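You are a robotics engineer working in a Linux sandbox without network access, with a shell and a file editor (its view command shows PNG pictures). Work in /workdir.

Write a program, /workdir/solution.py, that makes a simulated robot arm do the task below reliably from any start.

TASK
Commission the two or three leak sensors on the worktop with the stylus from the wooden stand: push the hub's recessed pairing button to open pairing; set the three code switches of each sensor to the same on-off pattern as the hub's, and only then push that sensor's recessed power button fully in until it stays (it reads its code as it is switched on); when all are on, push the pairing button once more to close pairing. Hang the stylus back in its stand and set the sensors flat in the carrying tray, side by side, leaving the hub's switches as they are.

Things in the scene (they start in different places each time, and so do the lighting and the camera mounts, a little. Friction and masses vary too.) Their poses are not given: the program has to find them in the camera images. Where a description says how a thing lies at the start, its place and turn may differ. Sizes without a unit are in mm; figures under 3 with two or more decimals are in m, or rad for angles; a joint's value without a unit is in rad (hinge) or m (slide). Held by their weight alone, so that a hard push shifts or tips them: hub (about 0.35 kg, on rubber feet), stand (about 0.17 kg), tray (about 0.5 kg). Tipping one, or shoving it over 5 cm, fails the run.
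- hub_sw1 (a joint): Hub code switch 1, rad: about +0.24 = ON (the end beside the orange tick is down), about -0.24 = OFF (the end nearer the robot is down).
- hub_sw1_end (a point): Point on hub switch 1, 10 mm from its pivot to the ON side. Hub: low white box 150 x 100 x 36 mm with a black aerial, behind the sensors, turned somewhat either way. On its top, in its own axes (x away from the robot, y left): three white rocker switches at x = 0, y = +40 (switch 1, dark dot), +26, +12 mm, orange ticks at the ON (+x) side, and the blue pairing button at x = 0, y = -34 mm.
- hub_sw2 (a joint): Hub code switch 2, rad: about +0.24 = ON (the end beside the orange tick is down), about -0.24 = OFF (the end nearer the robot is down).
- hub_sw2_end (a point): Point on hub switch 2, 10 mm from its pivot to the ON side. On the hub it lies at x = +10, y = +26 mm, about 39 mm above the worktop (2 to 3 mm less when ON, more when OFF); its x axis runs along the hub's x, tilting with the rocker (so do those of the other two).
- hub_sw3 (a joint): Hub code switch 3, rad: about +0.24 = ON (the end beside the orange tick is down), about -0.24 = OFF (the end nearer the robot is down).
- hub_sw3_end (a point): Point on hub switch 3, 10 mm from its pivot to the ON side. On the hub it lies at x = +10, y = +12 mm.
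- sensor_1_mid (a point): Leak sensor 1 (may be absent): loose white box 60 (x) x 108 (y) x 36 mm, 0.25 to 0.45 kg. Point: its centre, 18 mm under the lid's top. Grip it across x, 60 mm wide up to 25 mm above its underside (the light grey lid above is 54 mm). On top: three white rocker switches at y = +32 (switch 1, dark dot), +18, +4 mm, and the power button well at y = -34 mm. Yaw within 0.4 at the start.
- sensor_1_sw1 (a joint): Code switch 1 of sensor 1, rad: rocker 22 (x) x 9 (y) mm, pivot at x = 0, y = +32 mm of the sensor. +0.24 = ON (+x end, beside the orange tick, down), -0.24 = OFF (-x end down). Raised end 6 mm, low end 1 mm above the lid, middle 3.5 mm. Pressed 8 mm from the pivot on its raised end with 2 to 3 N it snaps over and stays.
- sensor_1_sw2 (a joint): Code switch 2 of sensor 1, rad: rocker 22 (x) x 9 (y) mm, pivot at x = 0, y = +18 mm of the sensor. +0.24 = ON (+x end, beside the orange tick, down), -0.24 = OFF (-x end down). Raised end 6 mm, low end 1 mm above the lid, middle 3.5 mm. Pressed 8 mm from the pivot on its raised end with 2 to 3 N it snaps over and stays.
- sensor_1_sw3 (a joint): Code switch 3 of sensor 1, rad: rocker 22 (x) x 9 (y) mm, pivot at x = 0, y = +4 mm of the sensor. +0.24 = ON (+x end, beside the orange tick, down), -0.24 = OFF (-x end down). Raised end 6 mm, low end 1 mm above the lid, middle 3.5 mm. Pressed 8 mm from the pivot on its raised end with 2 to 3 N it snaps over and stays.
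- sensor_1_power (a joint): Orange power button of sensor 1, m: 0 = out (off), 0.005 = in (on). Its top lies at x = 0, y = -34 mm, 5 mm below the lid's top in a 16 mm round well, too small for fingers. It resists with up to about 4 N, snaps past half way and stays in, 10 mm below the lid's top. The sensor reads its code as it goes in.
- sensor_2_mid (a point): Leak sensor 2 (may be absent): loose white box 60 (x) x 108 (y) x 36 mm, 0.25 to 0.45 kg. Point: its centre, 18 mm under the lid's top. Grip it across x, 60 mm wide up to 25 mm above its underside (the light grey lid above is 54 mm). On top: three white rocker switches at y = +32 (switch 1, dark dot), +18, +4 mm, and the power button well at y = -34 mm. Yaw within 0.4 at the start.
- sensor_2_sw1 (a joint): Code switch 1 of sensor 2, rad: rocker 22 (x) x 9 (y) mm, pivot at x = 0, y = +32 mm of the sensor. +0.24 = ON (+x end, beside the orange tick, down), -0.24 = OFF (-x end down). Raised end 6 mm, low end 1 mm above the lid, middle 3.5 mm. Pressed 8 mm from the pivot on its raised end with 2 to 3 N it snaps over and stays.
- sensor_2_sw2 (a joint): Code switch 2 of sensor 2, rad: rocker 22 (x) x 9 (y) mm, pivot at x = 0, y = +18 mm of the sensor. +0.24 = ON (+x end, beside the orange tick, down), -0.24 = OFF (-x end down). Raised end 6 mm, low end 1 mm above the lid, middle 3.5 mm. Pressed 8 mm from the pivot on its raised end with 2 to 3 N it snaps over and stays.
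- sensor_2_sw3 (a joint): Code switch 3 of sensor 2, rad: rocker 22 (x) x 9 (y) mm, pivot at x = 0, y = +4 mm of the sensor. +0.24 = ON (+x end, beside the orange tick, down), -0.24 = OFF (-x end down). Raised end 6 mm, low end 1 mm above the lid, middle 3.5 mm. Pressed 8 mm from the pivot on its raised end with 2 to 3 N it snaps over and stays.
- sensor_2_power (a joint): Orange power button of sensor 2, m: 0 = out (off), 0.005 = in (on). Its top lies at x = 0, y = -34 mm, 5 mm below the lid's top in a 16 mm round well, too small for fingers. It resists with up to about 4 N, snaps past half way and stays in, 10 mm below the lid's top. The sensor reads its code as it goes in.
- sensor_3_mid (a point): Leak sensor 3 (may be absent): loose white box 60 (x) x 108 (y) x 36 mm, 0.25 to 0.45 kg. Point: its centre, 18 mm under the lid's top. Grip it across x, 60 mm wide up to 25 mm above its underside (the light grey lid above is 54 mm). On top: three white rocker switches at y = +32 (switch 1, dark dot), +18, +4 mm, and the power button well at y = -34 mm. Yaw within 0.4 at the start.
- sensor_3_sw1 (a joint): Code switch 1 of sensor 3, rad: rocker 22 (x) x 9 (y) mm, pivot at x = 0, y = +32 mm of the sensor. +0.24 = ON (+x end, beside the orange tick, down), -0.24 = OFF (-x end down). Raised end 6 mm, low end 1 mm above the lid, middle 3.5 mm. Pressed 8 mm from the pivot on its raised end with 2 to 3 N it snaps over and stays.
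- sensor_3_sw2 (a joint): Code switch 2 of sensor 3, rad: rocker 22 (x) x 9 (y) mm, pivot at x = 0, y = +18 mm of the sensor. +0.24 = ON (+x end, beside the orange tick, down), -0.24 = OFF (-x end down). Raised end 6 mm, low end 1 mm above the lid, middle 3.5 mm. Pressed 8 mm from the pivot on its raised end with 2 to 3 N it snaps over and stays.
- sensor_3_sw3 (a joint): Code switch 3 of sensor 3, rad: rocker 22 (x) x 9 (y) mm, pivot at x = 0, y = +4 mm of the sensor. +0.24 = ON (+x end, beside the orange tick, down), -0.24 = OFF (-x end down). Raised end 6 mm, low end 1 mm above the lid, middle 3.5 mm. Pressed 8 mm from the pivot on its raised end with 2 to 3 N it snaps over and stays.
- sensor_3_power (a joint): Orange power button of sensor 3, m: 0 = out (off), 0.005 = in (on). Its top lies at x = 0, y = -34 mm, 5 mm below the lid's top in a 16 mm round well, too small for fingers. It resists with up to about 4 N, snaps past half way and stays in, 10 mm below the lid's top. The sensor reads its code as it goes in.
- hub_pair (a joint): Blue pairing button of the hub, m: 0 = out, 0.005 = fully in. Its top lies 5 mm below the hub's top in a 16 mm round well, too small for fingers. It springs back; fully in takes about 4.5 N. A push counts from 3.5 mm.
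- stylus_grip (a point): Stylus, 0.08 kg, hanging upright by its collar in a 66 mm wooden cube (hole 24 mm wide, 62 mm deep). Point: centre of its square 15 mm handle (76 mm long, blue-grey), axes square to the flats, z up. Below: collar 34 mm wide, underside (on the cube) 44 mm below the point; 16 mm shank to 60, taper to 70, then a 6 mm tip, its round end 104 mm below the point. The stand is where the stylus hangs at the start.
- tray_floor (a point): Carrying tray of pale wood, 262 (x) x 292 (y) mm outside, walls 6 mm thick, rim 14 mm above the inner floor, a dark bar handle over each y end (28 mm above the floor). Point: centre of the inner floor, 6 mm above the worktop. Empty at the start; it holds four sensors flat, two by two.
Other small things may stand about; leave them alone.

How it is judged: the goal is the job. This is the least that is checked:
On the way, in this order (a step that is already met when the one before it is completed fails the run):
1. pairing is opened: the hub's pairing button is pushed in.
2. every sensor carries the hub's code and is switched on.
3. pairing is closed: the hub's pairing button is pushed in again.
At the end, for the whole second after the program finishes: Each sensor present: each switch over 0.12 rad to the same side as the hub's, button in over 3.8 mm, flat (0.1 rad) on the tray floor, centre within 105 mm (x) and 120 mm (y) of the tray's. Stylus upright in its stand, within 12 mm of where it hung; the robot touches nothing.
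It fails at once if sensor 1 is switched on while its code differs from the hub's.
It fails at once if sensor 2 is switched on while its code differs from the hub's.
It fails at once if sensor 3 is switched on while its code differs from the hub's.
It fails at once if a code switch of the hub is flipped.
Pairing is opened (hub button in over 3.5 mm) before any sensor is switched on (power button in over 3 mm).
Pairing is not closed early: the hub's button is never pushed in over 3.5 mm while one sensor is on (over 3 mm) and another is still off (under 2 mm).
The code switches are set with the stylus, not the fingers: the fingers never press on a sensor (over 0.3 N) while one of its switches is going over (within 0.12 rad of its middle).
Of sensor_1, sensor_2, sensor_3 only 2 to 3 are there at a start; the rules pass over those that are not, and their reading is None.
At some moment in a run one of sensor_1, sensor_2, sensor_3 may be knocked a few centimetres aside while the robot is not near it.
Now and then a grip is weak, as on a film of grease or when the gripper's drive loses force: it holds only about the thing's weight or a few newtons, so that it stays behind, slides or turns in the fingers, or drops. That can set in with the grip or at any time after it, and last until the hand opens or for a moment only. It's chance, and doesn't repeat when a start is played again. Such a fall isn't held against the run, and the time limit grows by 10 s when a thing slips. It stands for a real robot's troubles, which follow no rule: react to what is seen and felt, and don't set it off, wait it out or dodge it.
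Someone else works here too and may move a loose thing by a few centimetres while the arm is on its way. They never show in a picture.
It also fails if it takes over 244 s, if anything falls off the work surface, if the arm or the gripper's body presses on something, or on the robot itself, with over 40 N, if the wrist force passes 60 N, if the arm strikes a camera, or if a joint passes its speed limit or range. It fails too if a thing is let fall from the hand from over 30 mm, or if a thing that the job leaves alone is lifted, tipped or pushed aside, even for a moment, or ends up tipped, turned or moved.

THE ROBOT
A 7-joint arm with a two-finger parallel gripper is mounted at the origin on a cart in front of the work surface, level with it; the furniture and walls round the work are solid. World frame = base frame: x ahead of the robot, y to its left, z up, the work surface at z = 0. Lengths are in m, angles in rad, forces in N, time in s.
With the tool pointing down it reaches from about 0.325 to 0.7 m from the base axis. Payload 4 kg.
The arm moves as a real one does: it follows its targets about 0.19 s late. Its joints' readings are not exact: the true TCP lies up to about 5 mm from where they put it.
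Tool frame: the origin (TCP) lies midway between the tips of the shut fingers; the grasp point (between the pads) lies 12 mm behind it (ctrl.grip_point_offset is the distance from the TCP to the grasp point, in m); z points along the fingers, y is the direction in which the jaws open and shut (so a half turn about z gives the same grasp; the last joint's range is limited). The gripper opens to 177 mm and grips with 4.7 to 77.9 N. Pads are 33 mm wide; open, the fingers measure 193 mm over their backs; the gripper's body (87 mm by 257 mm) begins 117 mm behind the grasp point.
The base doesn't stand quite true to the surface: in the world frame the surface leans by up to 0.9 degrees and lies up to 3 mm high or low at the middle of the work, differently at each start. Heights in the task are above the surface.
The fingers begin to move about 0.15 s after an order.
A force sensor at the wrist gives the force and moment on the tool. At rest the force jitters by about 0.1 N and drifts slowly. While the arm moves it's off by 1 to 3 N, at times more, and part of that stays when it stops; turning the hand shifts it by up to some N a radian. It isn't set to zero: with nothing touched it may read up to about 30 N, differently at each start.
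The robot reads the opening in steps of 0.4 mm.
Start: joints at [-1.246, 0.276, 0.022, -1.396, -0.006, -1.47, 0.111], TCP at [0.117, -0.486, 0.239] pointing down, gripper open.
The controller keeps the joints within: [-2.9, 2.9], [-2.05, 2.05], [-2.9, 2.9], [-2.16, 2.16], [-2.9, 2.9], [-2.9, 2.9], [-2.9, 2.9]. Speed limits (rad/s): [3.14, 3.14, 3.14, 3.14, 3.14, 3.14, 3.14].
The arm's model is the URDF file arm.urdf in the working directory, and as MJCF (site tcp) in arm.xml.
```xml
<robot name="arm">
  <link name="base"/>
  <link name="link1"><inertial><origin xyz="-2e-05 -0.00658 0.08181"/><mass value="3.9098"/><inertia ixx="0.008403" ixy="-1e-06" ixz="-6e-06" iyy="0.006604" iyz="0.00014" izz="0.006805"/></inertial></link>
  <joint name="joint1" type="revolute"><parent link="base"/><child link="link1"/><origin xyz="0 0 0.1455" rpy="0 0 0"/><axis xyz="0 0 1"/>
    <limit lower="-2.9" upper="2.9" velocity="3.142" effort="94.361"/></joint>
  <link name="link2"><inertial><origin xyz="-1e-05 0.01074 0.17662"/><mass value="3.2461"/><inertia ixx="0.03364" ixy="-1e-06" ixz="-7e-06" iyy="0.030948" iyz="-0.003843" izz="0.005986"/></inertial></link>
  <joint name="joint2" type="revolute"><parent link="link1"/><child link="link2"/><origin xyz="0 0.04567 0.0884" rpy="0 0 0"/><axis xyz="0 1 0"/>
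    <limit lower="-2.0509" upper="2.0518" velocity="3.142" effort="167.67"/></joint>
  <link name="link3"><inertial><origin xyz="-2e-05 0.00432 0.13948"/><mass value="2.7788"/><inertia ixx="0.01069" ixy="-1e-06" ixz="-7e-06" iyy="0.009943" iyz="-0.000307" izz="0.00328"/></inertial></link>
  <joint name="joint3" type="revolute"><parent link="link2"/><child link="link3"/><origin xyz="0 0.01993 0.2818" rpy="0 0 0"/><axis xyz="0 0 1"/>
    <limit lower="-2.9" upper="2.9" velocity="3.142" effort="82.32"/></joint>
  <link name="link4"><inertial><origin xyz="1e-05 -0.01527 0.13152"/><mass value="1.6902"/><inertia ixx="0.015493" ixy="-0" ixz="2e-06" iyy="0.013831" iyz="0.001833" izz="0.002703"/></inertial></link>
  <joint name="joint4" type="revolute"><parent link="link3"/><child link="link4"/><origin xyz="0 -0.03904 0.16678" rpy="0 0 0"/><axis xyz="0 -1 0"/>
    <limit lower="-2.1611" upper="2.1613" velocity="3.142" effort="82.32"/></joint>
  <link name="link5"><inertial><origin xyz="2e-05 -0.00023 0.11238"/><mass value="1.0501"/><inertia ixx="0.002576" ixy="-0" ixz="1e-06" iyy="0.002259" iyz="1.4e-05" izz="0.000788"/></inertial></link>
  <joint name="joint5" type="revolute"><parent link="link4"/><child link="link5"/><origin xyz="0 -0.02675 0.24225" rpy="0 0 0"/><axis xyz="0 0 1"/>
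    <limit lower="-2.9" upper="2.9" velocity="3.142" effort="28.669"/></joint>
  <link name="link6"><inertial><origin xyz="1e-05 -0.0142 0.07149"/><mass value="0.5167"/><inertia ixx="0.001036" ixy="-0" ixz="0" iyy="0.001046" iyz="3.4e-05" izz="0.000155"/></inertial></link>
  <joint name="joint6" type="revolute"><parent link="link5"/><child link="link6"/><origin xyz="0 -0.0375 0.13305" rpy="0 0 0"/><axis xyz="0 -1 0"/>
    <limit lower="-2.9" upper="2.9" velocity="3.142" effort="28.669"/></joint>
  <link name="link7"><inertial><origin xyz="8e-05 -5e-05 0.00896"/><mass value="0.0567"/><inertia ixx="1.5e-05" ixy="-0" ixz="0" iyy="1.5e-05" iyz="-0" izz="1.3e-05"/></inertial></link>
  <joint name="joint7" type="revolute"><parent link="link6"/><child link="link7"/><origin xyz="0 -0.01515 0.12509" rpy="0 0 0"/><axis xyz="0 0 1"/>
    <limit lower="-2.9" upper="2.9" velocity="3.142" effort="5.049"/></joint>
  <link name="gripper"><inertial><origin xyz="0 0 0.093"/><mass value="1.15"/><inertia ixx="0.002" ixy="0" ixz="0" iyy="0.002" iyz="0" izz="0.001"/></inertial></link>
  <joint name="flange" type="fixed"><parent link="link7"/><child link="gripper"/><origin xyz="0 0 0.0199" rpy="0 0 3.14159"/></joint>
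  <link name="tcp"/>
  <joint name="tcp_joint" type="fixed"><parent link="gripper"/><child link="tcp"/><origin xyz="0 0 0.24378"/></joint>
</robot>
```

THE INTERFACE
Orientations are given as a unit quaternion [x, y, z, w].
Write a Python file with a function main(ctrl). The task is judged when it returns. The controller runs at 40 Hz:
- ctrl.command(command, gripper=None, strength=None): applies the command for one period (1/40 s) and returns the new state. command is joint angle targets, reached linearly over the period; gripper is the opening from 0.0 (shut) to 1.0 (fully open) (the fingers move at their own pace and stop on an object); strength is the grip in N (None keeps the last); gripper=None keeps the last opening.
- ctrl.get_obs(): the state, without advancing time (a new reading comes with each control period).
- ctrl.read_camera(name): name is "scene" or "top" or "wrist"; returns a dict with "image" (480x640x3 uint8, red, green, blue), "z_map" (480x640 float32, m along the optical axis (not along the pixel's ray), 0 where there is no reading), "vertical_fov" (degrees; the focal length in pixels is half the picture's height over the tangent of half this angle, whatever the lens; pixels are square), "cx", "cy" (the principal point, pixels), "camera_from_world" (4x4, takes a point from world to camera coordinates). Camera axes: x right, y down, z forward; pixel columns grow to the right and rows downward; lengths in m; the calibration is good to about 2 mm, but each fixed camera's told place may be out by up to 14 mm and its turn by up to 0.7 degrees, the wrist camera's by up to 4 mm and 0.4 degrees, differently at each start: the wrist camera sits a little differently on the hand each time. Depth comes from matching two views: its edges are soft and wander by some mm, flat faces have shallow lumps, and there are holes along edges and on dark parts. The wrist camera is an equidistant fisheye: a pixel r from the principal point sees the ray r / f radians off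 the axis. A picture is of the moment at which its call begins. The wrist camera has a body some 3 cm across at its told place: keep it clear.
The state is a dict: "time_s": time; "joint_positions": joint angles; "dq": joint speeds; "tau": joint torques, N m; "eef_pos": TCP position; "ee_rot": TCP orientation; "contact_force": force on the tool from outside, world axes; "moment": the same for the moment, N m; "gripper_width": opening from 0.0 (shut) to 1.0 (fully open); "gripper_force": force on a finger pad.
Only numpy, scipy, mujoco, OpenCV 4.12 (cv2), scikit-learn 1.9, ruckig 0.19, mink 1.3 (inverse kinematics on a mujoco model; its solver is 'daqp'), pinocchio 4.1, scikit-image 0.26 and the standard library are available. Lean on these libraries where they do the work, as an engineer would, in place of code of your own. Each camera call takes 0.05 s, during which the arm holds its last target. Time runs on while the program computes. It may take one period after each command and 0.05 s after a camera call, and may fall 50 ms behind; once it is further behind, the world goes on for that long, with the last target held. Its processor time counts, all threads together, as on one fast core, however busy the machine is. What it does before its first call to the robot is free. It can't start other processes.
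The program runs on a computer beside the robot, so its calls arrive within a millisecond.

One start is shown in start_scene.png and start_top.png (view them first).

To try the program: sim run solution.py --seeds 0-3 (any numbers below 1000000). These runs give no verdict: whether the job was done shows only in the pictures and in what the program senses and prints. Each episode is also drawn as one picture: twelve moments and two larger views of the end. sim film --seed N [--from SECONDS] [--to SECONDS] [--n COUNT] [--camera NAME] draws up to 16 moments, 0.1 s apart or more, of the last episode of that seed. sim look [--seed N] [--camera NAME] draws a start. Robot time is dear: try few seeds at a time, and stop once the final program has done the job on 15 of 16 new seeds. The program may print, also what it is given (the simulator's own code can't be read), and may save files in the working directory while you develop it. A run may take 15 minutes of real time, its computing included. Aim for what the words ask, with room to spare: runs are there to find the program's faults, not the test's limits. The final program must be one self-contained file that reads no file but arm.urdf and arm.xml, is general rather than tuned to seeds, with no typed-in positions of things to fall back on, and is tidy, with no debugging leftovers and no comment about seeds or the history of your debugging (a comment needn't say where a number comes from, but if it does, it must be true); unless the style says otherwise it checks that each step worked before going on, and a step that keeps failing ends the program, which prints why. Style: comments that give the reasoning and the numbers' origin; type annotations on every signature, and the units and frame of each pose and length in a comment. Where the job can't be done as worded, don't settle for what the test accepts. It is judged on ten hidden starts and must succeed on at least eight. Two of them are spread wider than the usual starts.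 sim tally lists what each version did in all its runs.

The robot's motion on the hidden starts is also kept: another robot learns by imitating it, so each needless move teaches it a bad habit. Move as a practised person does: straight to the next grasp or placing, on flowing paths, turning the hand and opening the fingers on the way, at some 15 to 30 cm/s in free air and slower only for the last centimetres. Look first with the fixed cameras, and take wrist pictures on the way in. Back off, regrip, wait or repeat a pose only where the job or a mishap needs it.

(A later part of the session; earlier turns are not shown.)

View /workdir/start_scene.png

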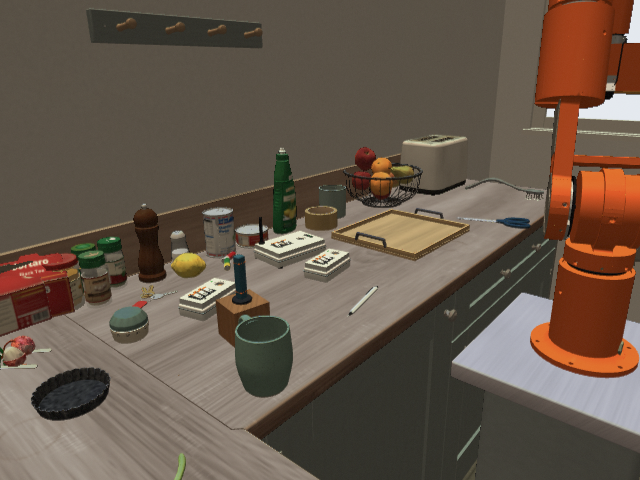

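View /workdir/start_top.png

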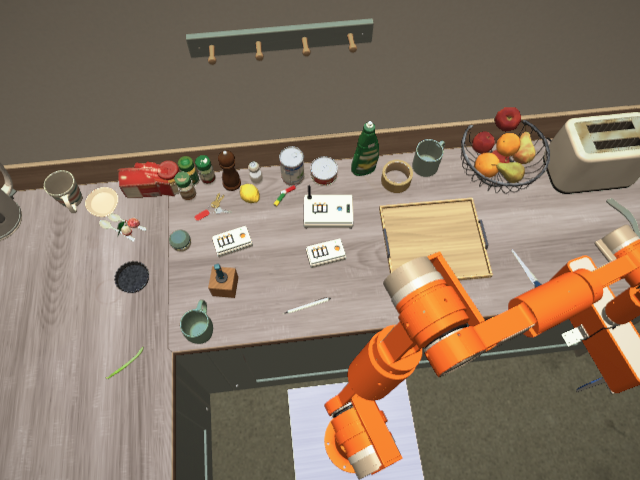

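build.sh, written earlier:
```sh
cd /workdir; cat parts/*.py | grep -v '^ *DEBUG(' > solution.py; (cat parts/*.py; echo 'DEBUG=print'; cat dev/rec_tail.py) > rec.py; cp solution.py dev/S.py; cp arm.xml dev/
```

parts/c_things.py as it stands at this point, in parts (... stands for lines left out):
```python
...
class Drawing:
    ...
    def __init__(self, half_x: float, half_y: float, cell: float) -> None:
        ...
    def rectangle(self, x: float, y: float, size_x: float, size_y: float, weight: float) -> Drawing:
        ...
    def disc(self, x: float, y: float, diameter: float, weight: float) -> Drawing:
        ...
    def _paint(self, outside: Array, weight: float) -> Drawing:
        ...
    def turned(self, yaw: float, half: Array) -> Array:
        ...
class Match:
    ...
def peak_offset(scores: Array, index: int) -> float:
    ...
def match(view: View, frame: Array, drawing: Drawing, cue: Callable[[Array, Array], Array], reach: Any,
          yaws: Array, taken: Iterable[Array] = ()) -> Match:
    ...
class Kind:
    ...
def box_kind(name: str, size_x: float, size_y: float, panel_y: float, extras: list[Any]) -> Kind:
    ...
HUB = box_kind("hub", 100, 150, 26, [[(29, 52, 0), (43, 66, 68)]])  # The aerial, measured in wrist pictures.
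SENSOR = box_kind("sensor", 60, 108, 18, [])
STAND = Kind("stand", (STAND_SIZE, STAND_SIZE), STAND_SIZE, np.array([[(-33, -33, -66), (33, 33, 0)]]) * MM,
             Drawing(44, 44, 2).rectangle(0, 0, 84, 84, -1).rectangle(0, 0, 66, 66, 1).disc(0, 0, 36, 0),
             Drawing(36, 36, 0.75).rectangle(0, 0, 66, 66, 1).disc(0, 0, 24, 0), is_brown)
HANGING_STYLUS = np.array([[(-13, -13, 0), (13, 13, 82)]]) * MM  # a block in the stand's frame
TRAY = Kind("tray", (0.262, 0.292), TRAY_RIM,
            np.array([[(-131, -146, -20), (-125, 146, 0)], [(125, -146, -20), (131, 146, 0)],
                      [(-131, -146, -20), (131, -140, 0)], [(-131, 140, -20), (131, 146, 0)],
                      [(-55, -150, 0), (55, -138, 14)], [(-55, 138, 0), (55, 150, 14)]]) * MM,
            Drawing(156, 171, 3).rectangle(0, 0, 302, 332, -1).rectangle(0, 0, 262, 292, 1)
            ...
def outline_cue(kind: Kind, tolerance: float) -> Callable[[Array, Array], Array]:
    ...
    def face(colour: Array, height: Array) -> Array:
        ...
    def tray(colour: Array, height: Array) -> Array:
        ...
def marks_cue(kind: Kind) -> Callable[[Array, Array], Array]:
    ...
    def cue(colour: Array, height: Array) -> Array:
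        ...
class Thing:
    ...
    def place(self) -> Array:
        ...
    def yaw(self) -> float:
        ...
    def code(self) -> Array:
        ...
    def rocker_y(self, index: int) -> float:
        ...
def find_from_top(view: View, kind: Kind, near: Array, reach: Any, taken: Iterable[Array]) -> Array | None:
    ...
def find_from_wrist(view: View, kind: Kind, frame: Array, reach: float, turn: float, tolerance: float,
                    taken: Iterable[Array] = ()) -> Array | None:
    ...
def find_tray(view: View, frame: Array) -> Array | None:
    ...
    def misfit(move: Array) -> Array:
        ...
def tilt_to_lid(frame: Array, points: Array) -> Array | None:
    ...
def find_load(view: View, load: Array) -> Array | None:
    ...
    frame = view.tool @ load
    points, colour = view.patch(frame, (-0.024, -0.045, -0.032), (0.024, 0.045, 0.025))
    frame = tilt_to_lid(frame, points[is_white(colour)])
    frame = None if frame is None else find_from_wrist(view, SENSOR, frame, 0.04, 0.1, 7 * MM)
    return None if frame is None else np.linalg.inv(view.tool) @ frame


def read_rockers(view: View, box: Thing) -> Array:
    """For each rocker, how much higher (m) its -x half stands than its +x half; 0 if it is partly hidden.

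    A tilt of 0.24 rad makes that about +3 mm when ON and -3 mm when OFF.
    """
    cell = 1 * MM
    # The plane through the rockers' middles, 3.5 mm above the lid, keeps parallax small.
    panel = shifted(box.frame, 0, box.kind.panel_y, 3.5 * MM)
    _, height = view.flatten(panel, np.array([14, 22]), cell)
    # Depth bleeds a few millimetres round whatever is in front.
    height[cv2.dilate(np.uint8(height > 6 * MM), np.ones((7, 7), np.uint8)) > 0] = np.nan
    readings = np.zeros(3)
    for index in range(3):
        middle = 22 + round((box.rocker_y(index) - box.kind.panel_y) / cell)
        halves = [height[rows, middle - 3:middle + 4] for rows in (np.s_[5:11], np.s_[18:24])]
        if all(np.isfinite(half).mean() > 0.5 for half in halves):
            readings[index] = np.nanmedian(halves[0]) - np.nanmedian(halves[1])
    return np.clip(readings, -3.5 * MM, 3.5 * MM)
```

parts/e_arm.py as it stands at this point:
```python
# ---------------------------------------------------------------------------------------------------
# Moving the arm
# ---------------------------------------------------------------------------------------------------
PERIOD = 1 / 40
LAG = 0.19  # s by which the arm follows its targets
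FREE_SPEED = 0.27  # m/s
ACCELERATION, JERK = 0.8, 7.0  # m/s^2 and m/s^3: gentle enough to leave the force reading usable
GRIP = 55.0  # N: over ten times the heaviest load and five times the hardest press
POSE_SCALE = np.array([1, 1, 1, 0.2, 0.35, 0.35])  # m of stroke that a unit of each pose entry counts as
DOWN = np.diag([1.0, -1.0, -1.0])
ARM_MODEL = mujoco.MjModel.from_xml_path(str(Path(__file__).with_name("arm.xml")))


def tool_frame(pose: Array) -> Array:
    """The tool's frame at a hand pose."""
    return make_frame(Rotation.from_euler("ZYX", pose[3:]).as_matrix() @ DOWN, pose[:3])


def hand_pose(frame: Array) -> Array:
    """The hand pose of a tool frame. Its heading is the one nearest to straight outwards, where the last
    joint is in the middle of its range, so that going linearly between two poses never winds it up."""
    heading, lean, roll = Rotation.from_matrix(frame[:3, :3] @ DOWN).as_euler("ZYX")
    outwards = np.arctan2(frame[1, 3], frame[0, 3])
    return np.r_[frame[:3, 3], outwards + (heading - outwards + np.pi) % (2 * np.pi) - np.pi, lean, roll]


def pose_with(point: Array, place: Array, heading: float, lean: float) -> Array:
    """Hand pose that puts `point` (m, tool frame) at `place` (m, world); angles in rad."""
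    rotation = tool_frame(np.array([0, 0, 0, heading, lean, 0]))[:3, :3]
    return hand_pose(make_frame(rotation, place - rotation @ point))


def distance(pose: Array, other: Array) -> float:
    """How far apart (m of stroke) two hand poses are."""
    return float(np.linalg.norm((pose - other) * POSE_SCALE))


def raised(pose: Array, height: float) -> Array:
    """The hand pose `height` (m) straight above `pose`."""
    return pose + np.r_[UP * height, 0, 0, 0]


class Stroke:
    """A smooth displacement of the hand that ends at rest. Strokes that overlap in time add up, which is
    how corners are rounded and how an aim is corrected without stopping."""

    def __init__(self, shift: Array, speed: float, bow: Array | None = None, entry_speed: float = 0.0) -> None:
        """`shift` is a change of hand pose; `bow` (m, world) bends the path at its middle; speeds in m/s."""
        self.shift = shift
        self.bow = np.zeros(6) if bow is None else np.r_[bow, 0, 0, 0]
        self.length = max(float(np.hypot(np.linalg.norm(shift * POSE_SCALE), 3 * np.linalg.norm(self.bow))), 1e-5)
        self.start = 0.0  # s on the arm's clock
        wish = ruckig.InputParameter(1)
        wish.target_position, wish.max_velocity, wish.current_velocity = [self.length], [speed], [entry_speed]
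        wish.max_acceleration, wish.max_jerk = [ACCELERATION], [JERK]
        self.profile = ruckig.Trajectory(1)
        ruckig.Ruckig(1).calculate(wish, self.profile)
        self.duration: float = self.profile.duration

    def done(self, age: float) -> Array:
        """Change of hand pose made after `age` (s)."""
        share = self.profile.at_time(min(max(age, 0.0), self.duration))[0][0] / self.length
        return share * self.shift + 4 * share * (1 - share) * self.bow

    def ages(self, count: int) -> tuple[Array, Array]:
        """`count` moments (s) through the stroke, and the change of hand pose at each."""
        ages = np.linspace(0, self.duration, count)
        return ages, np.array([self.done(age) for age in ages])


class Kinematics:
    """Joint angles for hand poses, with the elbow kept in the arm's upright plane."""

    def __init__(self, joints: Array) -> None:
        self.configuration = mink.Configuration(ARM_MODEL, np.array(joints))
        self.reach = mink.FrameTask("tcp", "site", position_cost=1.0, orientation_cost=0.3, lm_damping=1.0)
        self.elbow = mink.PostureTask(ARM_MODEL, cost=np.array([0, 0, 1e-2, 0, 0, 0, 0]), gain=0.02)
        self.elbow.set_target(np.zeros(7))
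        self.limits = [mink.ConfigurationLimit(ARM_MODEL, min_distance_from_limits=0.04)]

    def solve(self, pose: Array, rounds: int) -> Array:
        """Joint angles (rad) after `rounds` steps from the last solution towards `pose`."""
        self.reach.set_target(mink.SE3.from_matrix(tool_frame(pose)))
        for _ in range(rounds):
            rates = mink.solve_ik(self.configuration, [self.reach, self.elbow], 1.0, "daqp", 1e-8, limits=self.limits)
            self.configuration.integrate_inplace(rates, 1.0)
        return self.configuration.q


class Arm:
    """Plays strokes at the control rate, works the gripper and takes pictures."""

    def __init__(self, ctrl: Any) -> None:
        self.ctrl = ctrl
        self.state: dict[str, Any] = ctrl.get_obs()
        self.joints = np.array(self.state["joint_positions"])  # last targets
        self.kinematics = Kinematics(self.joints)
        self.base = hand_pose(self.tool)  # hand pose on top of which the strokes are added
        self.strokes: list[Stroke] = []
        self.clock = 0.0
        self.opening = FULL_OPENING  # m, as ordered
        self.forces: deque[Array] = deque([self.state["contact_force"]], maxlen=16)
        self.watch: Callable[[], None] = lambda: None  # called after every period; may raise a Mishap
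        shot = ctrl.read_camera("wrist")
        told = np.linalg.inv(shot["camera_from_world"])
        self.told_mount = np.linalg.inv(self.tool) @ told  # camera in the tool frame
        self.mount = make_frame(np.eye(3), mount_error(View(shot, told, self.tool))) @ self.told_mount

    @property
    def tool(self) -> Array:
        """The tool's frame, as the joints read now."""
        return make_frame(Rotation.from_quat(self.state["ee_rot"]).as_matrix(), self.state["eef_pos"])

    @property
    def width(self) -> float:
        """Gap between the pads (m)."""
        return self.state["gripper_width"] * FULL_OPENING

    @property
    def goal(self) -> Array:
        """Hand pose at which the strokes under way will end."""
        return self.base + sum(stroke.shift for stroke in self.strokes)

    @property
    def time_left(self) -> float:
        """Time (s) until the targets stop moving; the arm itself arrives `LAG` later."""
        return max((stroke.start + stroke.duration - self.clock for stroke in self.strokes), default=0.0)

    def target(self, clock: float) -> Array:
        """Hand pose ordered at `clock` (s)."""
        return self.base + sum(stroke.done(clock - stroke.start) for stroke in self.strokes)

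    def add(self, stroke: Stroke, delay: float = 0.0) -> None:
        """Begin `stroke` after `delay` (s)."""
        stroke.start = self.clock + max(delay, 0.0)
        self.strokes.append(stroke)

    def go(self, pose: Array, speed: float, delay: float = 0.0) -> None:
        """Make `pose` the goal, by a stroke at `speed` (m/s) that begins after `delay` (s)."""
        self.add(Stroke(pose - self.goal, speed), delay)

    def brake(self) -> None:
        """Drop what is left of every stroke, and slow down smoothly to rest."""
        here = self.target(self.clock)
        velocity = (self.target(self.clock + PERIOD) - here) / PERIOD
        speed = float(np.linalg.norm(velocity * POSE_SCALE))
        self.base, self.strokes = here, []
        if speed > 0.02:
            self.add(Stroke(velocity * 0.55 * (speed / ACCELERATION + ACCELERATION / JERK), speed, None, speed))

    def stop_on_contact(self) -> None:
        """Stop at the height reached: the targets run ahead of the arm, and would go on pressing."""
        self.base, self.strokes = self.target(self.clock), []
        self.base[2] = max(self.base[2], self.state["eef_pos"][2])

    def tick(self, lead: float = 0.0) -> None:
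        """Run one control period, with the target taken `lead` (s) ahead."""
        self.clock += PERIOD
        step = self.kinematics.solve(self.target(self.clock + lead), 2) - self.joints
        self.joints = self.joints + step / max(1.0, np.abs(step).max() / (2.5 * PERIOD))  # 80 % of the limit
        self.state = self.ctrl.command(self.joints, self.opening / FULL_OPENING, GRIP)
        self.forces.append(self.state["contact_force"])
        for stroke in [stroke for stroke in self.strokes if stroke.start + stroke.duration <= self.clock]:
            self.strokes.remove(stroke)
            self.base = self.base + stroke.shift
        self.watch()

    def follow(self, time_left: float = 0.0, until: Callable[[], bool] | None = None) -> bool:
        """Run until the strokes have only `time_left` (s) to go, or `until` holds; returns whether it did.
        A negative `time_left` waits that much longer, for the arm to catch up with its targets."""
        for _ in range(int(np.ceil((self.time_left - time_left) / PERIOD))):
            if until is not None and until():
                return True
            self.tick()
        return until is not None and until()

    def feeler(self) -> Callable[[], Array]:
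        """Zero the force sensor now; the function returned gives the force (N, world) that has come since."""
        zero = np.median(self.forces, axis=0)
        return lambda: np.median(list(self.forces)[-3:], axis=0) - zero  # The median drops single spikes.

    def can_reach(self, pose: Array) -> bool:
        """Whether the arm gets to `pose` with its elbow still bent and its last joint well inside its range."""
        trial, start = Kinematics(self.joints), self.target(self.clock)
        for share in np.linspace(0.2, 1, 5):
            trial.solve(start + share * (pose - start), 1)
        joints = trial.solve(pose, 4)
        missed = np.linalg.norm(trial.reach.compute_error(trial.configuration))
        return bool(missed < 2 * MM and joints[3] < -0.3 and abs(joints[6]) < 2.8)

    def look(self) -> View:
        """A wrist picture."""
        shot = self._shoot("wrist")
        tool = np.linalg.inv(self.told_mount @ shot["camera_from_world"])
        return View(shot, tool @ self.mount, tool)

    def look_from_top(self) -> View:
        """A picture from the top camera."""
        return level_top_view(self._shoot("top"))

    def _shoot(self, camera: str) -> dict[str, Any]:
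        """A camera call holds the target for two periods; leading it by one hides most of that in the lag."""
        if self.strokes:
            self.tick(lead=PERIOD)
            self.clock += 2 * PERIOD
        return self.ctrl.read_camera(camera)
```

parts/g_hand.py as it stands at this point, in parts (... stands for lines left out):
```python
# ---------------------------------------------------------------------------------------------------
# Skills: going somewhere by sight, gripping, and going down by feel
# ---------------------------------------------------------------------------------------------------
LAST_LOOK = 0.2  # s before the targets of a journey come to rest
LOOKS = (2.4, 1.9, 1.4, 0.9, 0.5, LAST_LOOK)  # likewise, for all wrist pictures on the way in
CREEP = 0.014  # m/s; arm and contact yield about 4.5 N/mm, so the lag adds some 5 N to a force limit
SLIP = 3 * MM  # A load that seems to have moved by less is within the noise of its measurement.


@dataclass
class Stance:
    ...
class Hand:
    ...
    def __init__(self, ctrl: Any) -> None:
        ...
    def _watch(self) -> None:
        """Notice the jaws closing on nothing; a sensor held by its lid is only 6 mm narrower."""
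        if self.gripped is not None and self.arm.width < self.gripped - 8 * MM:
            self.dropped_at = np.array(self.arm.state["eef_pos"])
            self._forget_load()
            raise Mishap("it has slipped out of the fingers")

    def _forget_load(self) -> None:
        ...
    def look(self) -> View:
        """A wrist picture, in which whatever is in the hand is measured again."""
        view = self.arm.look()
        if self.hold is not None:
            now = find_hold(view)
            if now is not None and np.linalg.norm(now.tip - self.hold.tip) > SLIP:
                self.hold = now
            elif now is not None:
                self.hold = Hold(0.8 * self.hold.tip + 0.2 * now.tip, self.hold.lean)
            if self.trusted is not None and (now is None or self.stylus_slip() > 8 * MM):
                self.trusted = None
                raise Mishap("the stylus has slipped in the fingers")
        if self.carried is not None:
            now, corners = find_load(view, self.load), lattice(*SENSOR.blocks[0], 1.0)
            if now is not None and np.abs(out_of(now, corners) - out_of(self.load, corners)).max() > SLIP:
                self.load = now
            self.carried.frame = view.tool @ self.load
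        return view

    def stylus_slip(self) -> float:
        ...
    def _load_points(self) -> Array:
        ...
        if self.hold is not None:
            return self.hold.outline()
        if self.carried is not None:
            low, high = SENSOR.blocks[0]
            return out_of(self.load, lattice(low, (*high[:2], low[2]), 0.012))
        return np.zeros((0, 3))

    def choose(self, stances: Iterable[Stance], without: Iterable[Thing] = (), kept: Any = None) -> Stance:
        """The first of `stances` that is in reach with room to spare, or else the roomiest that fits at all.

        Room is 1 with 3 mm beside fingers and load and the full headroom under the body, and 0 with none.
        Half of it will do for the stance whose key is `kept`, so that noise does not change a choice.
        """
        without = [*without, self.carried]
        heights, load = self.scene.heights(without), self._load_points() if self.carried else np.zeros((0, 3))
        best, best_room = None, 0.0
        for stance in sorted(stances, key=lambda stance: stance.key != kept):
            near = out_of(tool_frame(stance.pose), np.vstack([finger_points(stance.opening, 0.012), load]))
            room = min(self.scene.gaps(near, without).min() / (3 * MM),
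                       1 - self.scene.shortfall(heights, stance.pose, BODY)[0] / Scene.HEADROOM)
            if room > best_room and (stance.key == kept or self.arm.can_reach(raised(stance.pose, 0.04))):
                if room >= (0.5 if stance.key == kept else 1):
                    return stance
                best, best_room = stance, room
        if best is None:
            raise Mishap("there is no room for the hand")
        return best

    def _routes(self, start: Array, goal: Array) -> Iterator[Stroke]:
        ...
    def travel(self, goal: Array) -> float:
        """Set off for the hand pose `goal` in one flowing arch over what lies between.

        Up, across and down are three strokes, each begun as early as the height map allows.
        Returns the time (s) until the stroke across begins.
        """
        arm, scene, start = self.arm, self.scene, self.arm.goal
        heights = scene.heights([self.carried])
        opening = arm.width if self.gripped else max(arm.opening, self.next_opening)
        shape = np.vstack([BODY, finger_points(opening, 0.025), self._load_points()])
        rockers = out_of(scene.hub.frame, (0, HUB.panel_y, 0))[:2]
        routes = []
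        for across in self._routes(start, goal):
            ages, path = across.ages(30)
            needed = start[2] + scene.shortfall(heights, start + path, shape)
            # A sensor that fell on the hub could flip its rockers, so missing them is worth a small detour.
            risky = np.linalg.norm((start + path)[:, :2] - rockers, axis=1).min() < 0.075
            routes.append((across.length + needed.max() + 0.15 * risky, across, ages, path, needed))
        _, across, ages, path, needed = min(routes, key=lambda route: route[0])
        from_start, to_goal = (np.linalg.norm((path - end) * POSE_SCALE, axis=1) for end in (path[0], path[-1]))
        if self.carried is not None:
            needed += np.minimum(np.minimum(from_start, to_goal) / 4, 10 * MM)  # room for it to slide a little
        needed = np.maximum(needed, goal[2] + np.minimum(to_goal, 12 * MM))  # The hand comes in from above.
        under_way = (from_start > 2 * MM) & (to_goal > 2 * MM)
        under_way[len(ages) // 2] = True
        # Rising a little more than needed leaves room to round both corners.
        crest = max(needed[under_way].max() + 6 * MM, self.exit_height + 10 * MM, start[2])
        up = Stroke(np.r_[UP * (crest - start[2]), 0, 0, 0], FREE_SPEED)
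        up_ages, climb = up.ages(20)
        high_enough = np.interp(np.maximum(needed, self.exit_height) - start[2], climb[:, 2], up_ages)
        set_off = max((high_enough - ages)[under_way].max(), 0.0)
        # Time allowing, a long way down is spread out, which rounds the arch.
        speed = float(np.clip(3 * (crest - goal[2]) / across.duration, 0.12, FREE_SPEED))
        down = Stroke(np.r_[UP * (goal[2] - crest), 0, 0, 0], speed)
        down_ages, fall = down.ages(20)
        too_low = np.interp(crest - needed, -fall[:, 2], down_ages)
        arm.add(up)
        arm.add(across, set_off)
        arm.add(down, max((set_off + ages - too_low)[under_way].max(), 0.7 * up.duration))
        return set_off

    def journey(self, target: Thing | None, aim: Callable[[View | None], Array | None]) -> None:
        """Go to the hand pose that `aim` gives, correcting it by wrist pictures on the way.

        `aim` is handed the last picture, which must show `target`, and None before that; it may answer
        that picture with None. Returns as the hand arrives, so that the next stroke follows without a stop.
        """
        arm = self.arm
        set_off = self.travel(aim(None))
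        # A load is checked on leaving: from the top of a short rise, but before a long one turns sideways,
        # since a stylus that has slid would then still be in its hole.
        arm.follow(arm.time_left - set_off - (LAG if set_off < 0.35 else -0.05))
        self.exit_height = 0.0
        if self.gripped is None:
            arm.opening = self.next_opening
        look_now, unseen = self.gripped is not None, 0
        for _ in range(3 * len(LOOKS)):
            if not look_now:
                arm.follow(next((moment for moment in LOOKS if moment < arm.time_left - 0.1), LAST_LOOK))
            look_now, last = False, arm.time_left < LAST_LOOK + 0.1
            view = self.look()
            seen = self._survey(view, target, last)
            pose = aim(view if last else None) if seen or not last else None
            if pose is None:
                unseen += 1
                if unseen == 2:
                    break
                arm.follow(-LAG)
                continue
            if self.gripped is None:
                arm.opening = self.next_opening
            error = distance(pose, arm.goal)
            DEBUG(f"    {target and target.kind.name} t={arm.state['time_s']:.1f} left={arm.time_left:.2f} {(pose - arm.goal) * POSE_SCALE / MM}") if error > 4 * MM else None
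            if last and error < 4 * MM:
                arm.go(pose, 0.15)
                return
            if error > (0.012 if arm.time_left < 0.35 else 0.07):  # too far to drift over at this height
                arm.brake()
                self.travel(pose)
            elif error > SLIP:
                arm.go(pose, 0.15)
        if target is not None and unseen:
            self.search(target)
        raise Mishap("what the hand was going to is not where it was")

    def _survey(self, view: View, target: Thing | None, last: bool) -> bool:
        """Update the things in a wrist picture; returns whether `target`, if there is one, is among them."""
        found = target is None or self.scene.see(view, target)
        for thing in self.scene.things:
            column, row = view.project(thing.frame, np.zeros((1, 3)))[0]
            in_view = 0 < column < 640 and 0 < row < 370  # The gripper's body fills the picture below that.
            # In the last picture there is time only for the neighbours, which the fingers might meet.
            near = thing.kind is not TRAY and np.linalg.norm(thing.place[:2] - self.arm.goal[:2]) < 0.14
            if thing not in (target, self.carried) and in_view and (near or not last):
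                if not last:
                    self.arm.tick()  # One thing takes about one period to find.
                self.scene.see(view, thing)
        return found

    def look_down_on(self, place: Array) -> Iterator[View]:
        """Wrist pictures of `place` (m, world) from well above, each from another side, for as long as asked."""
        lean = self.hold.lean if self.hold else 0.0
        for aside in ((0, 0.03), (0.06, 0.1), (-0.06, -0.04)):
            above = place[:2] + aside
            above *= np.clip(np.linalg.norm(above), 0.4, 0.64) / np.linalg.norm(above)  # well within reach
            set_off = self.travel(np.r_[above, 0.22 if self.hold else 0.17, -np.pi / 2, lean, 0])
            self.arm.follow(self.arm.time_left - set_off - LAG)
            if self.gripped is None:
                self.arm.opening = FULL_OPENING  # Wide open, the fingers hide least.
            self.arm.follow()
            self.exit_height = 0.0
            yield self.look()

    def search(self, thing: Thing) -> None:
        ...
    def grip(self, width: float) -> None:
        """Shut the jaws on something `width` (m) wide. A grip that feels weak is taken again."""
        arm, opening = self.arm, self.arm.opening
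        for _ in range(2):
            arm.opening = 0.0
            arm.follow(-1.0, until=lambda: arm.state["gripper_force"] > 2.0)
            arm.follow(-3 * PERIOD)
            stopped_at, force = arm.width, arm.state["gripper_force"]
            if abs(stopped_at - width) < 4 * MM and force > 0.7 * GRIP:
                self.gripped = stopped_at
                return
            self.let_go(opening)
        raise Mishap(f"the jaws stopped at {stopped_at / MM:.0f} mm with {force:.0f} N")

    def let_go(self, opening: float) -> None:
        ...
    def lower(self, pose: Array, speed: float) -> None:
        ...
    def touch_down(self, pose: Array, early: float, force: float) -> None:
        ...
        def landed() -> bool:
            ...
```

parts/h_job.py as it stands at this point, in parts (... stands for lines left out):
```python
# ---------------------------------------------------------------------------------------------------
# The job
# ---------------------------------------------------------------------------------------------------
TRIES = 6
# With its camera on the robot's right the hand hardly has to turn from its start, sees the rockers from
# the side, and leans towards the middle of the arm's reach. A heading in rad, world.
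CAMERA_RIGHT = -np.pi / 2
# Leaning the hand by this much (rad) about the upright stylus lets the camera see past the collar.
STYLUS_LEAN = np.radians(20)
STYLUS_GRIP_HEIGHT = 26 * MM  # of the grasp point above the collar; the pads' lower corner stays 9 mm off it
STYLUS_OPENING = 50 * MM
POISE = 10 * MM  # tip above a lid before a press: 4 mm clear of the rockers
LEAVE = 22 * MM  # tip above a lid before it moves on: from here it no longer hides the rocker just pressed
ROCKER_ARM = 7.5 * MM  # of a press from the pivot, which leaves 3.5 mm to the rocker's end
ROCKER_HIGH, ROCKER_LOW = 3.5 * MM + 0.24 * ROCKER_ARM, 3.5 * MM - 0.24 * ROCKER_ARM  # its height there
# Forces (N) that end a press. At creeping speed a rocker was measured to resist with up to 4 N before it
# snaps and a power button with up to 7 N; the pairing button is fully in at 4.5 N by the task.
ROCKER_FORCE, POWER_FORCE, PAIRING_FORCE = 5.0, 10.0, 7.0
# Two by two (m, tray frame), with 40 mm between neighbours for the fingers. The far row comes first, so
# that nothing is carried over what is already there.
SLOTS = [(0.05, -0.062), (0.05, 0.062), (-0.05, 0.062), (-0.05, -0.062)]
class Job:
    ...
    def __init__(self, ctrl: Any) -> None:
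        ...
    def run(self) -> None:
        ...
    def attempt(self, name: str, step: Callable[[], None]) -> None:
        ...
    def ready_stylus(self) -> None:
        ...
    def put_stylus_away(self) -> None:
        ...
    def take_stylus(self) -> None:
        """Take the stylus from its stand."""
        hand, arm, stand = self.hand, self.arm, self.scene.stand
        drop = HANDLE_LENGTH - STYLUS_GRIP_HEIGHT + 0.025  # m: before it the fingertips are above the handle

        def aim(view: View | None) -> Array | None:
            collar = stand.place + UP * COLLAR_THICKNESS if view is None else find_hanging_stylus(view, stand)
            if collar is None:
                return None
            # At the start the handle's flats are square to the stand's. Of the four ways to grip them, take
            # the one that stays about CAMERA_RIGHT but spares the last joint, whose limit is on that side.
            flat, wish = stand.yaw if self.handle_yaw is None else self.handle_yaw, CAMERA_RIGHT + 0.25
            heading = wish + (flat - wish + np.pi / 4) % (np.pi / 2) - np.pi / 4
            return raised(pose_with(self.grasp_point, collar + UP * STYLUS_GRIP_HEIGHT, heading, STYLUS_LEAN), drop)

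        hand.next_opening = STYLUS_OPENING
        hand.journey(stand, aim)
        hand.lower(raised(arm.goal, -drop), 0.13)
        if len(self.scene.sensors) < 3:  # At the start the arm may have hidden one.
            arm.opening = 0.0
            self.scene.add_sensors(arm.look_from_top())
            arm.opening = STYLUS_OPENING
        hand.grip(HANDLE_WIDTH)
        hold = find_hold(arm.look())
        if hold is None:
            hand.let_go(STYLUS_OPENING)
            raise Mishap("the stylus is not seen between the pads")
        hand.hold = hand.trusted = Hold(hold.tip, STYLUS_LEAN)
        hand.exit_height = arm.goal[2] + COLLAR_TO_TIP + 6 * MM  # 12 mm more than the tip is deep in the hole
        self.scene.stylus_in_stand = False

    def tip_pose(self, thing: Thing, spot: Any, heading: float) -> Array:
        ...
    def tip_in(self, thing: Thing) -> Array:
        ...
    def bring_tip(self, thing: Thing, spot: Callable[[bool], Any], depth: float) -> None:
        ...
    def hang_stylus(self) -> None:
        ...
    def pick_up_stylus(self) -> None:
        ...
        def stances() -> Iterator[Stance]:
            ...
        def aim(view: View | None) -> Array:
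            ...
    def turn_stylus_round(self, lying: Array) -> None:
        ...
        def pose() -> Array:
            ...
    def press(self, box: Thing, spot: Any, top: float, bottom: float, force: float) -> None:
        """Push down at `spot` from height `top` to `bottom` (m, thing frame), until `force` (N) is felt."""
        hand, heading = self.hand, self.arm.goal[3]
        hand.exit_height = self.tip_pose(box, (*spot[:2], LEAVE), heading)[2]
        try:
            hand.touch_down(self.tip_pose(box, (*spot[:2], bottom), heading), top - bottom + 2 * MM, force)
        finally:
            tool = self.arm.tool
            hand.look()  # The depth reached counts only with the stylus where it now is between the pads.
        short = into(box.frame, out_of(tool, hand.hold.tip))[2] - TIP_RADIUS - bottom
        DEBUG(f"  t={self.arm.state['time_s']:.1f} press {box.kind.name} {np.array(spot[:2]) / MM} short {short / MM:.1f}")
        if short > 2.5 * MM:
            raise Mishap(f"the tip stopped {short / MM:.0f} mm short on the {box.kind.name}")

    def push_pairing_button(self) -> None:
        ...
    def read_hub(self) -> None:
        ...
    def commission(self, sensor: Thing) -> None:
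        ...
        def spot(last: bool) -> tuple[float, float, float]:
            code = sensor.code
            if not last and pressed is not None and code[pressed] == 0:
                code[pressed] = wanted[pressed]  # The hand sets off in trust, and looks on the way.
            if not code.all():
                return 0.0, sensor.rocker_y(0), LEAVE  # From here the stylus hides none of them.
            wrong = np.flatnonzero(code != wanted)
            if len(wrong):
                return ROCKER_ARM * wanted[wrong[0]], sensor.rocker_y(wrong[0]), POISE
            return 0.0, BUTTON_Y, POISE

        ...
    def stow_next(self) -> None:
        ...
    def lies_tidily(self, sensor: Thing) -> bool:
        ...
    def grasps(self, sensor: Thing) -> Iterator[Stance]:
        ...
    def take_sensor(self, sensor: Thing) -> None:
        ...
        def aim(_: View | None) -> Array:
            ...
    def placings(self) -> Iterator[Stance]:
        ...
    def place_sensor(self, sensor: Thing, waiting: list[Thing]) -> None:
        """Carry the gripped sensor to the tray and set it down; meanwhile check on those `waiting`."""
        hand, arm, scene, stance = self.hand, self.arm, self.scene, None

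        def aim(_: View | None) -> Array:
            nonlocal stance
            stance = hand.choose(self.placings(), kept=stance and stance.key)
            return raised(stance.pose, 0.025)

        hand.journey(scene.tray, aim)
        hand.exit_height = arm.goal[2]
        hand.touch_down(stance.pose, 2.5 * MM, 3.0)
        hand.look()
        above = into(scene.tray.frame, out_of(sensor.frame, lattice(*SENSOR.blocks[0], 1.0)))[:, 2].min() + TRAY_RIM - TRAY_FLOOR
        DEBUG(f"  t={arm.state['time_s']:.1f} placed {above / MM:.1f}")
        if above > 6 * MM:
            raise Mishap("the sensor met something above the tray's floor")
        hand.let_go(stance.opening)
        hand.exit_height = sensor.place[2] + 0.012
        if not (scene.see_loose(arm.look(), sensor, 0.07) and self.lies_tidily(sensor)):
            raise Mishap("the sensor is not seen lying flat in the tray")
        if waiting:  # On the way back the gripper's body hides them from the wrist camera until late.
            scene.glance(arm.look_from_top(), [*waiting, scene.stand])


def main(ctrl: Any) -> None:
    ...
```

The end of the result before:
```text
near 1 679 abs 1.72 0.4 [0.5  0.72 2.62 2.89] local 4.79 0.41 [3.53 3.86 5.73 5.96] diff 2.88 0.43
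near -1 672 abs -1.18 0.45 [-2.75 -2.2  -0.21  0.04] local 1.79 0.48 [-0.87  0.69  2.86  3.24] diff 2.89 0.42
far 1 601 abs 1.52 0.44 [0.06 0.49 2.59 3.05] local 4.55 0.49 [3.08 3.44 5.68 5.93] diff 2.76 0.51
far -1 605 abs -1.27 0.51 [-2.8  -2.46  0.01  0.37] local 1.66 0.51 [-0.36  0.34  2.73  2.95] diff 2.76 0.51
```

```bash
cd /workdir; python - <<'E'
def rep(f,*pairs):
    s=open(f).read()
    for a,b in pairs:
        assert a in s,(f,a)
        s=s.replace(a,b)
    open(f,'w').write(s)
s=open('parts/c_things.py').read()
a=s.index("def read_rockers")
s=s[:a]+'''def read_rockers(view: View, box: Thing) -> Array:
    """For each rocker, how much higher (m) its -x half stands than its +x half; 0 if both are hidden.

    A tilt of 0.24 rad makes that about +3 mm when ON and -3 mm when OFF; the noise was measured at 0.5 mm.
    """
    # Heights are taken from the rockers' middles, 3.5 mm above the lid, in cells of 1 mm.
    _, height = view.flatten(shifted(box.frame, 0, box.kind.panel_y, 3.5 * MM), np.array([14, 22]), MM)
    # Depth bleeds a few millimetres round whatever is in front.
    height[cv2.dilate(np.uint8(height > 6 * MM), np.ones((7, 7), np.uint8)) > 0] = np.nan
    readings = np.zeros(3)
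    for index in range(3):
        middle = 22 + round((box.rocker_y(index) - box.kind.panel_y) / MM)
        halves = ((1, height[5:11, middle - 3:middle + 4]), (-1, height[18:24, middle - 3:middle + 4]))
        votes = [sign * np.nanmedian(half) for sign, half in halves if np.isfinite(half).mean() > 0.5]
        # One half alone, as beside the pressing tip, tells the same with more noise, and counts a little less.
        readings[index] = sum(votes) * (1.6 if len(votes) == 1 else 1.0)
    return np.clip(readings, -3.5 * MM, 3.5 * MM)


'''
open('parts/c_things.py','w').write(s)
rep('parts/e_arm.py',
("GRIP = 55.0  # N: over ten times the heaviest load and five times the hardest press\n","GRIP, HARDEST_GRIP = 55.0, 77.9  # N; the first is over ten times the heaviest load\n"),
("self.opening = FULL_OPENING  # m, as ordered","self.opening, self.strength = FULL_OPENING, GRIP  # m and N, as ordered"),
("self.opening / FULL_OPENING, GRIP)","self.opening / FULL_OPENING, self.strength)"))
rep('parts/g_hand.py',
('''        """Notice the jaws closing on nothing; a sensor held by its lid is only 6 mm narrower."""
        if self.gripped is not None and self.arm.width < self.gripped - 8 * MM:
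            self.dropped_at = np.array(self.arm.state["eef_pos"])
            self._forget_load()
            raise Mishap("it has slipped out of the fingers")
''','''        """Squeeze harder when the grip gives, and notice the jaws closing on nothing."""
        if self.gripped is None:
            return
        if self.grip_is_weak():
            self.arm.strength = HARDEST_GRIP
        if self.arm.width < self.gripped - 8 * MM:  # A sensor held by its lid is only 6 mm narrower.
            self.dropped_at = np.array(self.arm.state["eef_pos"])
            self._forget_load()
            raise Mishap("it has slipped out of the fingers")

    def grip_is_weak(self) -> bool:
        """Whether the pads press with far less than was ordered."""
        return self.arm.state["gripper_force"] < 0.6 * self.arm.strength
'''),
('''(now is None or self.stylus_slip() > 8 * MM):
                self.trusted = None
                raise Mishap("the stylus has slipped in the fingers")''','''(now is None or self.stylus_slip() > 8 * MM or self.grip_is_weak()):
                self.trusted = None
                raise Mishap("the stylus is slipping in the fingers")'''),
("            arm.opening = 0.0\n","            arm.opening, arm.strength = 0.0, GRIP\n"),
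("and force > 0.7 * GRIP:","and not self.grip_is_weak():"),
("np.minimum(to_goal, 12 * MM))  # The","np.minimum(to_goal / 2, 8 * MM))  # The"),
("needed[under_way].max() + 6 * MM, self.exit_height + 10 * MM","needed[under_way].max() + 5 * MM, self.exit_height + 10 * MM"),
("aim: Callable[[View | None], Array | None]) -> None:","aim: Callable[[View | None], Array | None], slack: float = 4 * MM) -> None:"),
('''        that picture with None. Returns as the hand arrives, so that the next stroke follows without a stop.
''','''        that picture with None. A last correction of more than `slack` (m) is checked by a further picture.
        Returns as the hand arrives, so that the next stroke follows without a stop.
'''),
("if last and error < 4 * MM:","if last and error < slack:"),
("            if error > (0.012 if arm.time_left < 0.35 else 0.07):  # too far to drift over at this height\n","            # A large correction needs a new path, and so does a smaller one once the hand is low.\n            if error > 0.07 or arm.time_left < 0.35 and np.linalg.norm((pose - arm.goal)[:2]) > 0.012:\n"),
('''        lean = self.hold.lean if self.hold else 0.0
        for aside in ((0, 0.03), (0.06, 0.1), (-0.06, -0.04)):
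            above = place[:2] + aside
            above *= np.clip(np.linalg.norm(above), 0.4, 0.64) / np.linalg.norm(above)  # well within reach
            set_off = self.travel(np.r_[above, 0.22 if self.hold else 0.17, -np.pi / 2, lean, 0])
            self.arm.follow(self.arm.time_left - set_off - LAG)
            if self.gripped is None:
                self.arm.opening = FULL_OPENING  # Wide open, the fingers hide least.
            self.arm.follow()
''','''        if self.gripped is None:
            self.next_opening = 0.1  # The camera looks between the fingers.
        for x, y, z in ((0, 0.03, 0.11), (0.06, 0.1, 0.18), (-0.06, -0.04, 0.18), (-0.06, 0.12, 0.18)):
            above = place[:2] + (x, y)
            above *= np.clip(np.linalg.norm(above), 0.4, 0.64) / np.linalg.norm(above)  # well within reach
            pose = np.r_[above, z, CAMERA_RIGHT, self.hold.lean if self.hold else 0.0, 0]
            too_low = self.scene.shortfall(self.scene.heights([self.carried]), pose, self._shape())[0] + 0.02
            self._leave(self.travel(raised(pose, max(too_low, 0.0))) + LAG)
            self.arm.follow()
'''),
('''            self.arm.follow()
            self.exit_height = 0.0
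''','''            self.arm.follow()
'''),
('''        opening = arm.width if self.gripped else max(arm.opening, self.next_opening)
        shape = np.vstack([BODY, finger_points(opening, 0.025), self._load_points()])
''','''        shape = self._shape()
'''),
('''    def choose(''','''    def _shape(self) -> Array:
        """Points (m, tool frame) on the hand and its load, as they will be on the next journey."""
        opening = self.gripped or max(self.arm.opening, self.next_opening)
        return np.vstack([BODY, finger_points(opening, 0.025), self._load_points()])

    def choose('''),
('''        arm.follow(arm.time_left - set_off - (LAG if set_off < 0.35 else -0.05))
        self.exit_height = 0.0
        if self.gripped is None:
            arm.opening = self.next_opening
''','''        self._leave(set_off + (LAG if set_off < 0.3 else 0.0))
'''),
('''    def _survey(''','''    def _leave(self, duration: float) -> None:
        """Run the first `duration` (s) of a journey, after which the fingers are free to move."""
        self.arm.follow(self.arm.time_left - duration)
        self.exit_height = 0.0
        if self.gripped is None:
            self.arm.opening = self.next_opening

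    def _survey('''),
("LAST_LOOK = 0.2 ","# With its camera on the robot's right the hand hardly has to turn from its start, sees the rockers from\n# the side, and leans towards the middle of the arm's reach. A heading in rad, world.\nCAMERA_RIGHT = -np.pi / 2\nLAST_LOOK = 0.2 "))
rep('parts/h_job.py',
("# With its camera on the robot's right the hand hardly has to turn from its start, sees the rockers from\n# the side, and leans towards the middle of the arm's reach. A heading in rad, world.\nCAMERA_RIGHT = -np.pi / 2\n",""),
("LEAVE = 22 * MM  # tip above a lid before it moves on: from here it no longer hides the rocker just pressed\n",""),
("# tip above a lid before a press:","# tip above a lid before and after a press:"),
("(*spot[:2], LEAVE)","(*spot[:2], POISE)"),
("sensor.rocker_y(0), LEAVE ","sensor.rocker_y(0), 25 * MM "),
("ROCKER_ARM = 7.5 * MM  # of a press from the pivot, which leaves 3.5 mm","ROCKER_ARM = 7 * MM  # of a press from the pivot, which leaves 4 mm"),
('''            tool = self.arm.tool
            hand.look()  # The depth reached counts only with the stylus where it now is between the pads.
        short = into(box.frame, out_of(tool, hand.hold.tip))[2] - TIP_RADIUS - bottom
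''','''            view = hand.look()  # The depth reached counts only with the stylus where it now is in the hand.
        self.scene.see(view, box, 0.015, 0.1)
        short = self.tip_in(box)[2] - bottom
'''),
("hand.journey(scene.tray, aim)","hand.journey(scene.tray, aim, 8 * MM)"),
("        hand.journey(stand, aim)","        hand.journey(stand, aim, 8 * MM)"),
)
E
sh build.sh; sim run rec.py --seeds 4-7
```

```text
seed 4: ran (60.79 s, 0.47 s of it while the program computed)
  peaks (forces smoothed over 0.04 s; joint_speed as a share of its limit): {'wrist_N': 16.48, 'joint_speed': 0.28}
  printed:
        stand t=4.4 left=0.73 [6.27 1.02 4.45 4.15 0.   0.  ]
      t=9.8 press hub [  0. -34.] short -1.5
      t=12.4 press sensor [ 7. 32.] short -0.7
      t=13.9 press sensor [ 7. 18.] short -1.0
      t=15.5 press sensor [7. 4.] short -1.2
      t=17.5 press sensor [  0. -34.] short -1.1
      t=19.5 press sensor [ 7. 18.] short -0.9
      t=21.0 press sensor [7. 4.] short -1.1
      t=22.9 press sensor [  0. -34.] short -1.3
      t=25.5 press sensor [ 7. 32.] short -0.9
      t=27.0 press sensor [ 7. 18.] short -1.1
      t=28.9 press sensor [  0. -34.] short -1.2
      t=31.7 press hub [  0. -34.] short -1.4
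      t=42.0 placed 0.0
      t=50.2 placed 0.3
        tray t=57.4 left=0.12 [-2.74 -2.89  0.81 -0.62  0.   -0.  ]
      t=58.2 placed 0.5
    Done: 3 sensors carry the code [1 1 1] and lie in the tray.
    saved /workdir/data/r227371343 102 end 59.425
seed 5: ran (55.38 s, 0.41 s of it while the program computed)
  peaks (forces smoothed over 0.04 s; joint_speed as a share of its limit): {'wrist_N': 19.53, 'joint_speed': 0.32}
  printed:
        stand t=4.4 left=0.34 [-1.2   8.29  2.44  2.79  0.    0.  ]
      t=9.8 press hub [  0. -34.] short -0.9
      t=12.4 press sensor [-7. 32.] short 1.7
      t=13.9 press sensor [ 7. 18.] short -0.1
        sensor t=14.5 left=0.16 [-5.85 -1.1  -0.06 -0.    0.    0.  ]
      t=15.4 press sensor [-7.  4.] short 1.7
      t=17.2 press sensor [  0. -34.] short -0.8
      t=19.3 press sensor [ 7. 18.] short -0.3
        sensor t=19.9 left=0.33 [-4.23 -0.34 -0.17  0.    0.    0.  ]
      t=21.3 press sensor [  0. -34.] short -0.9
      t=23.1 press sensor [-7. 32.] short 0.4
      t=24.5 press sensor [ 7. 18.] short -0.1
      t=26.5 press sensor [  0. -34.] short -0.9
      t=29.0 press hub [  0. -34.] short -0.8
        tray t=36.7 left=1.48 [-3.6   2.93  1.48 -2.36  0.    0.  ]
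        tray t=37.4 left=0.81 [ 2.26 -3.54 -0.79  2.07  0.   -0.  ]
      t=38.9 placed 0.5
        sensor t=41.7 left=0.12 [  2.79  -0.09  -0.68 -22.34   0.     0.  ]
      t=46.2 placed 1.4
      t=52.8 placed 1.2
    Done: 3 sensors carry the code [0 1 0] and lie in the tray.
    saved /workdir/data/r227364097 93 end 54.0333
seed 6: ran (54.69 s, 0.49 s of it while the program computed)
  peaks (forces smoothed over 0.04 s; joint_speed as a share of its limit): {'wrist_N': 16.97, 'joint_speed': 0.26}; upsets: ['sensor_1 knocked at 17.7 s']
  printed:
        stand t=4.7 left=0.37 [ 7.15  6.29  4.16 -0.35  0.    0.  ]
      t=9.9 press hub [  0. -34.] short -1.3
      t=12.6 press sensor [ 7. 18.] short -0.8
      t=14.6 press sensor [  0. -34.] short -1.2
      t=16.6 press sensor [ 7. 18.] short -1.0
        sensor t=17.2 left=0.31 [-4.14 -1.73 -0.04  0.    0.    0.  ]
      t=18.6 press sensor [  0. -34.] short -1.1
      t=20.4 press sensor [ 7. 18.] short -0.9
        sensor t=21.0 left=0.19 [-5.48 -1.46 -0.05  0.    0.    0.  ]
      t=21.9 press sensor [-7.  4.] short 1.1
      t=23.8 press sensor [  0. -34.] short -1.1
      t=26.2 press hub [  0. -34.] short -1.2
      t=36.6 placed -0.1
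      t=44.2 placed 0.7
      t=52.1 placed 0.7
    Done: 3 sensors carry the code [1 1 0] and lie in the tray.
    saved /workdir/data/r227359764 90 end 53.3
seed 7: ran (51.91 s, 0.56 s of it while the program computed)
  peaks (forces smoothed over 0.04 s; joint_speed as a share of its limit): {'wrist_N': 16.06, 'joint_speed': 0.29}; upsets: ['sensor_1 knocked at 27.1 s']
  printed:
        stand t=4.2 left=0.75 [-1.95  2.59  6.18  4.91  0.   -0.  ]
      t=10.0 press hub [  0. -34.] short -1.2
      t=12.8 press sensor [-7. 32.] short 0.4
      t=14.2 press sensor [ 7. 18.] short 0.0
      t=16.2 press sensor [  0. -34.] short -0.9
      t=18.1 press sensor [-7. 32.] short 0.3
    19.5 s, commissioning a sensor: the stylus is slipping in the fingers
      t=27.5 press sensor [-7.  4.] short -0.0
      t=29.4 press sensor [  0. -34.] short -1.0
      t=32.0 press hub [  0. -34.] short -1.1
        tray t=41.2 left=0.10 [-0.95 -3.28 -0.34 -2.16  0.   -0.  ]
      t=42.0 placed 1.8
        tray t=47.9 left=0.76 [1.9  3.61 0.55 0.07 0.   0.  ]
        tray t=48.5 left=0.11 [-2.87 -3.17 -0.23  1.02  0.    0.  ]
      t=49.2 placed 1.5
    Done: 2 sensors carry the code [0 1 0] and lie in the tray.
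    saved /workdir/data/r227348602 91 end 50.4583
seed 4 drawn, picture: /workdir/pics/film_30_4.png
seed 5 drawn, picture: /workdir/pics/film_30_5.png
seed 6 drawn, picture: /workdir/pics/film_30_6.png
seed 7 drawn, picture: /workdir/pics/film_30_7.png
4 run
```

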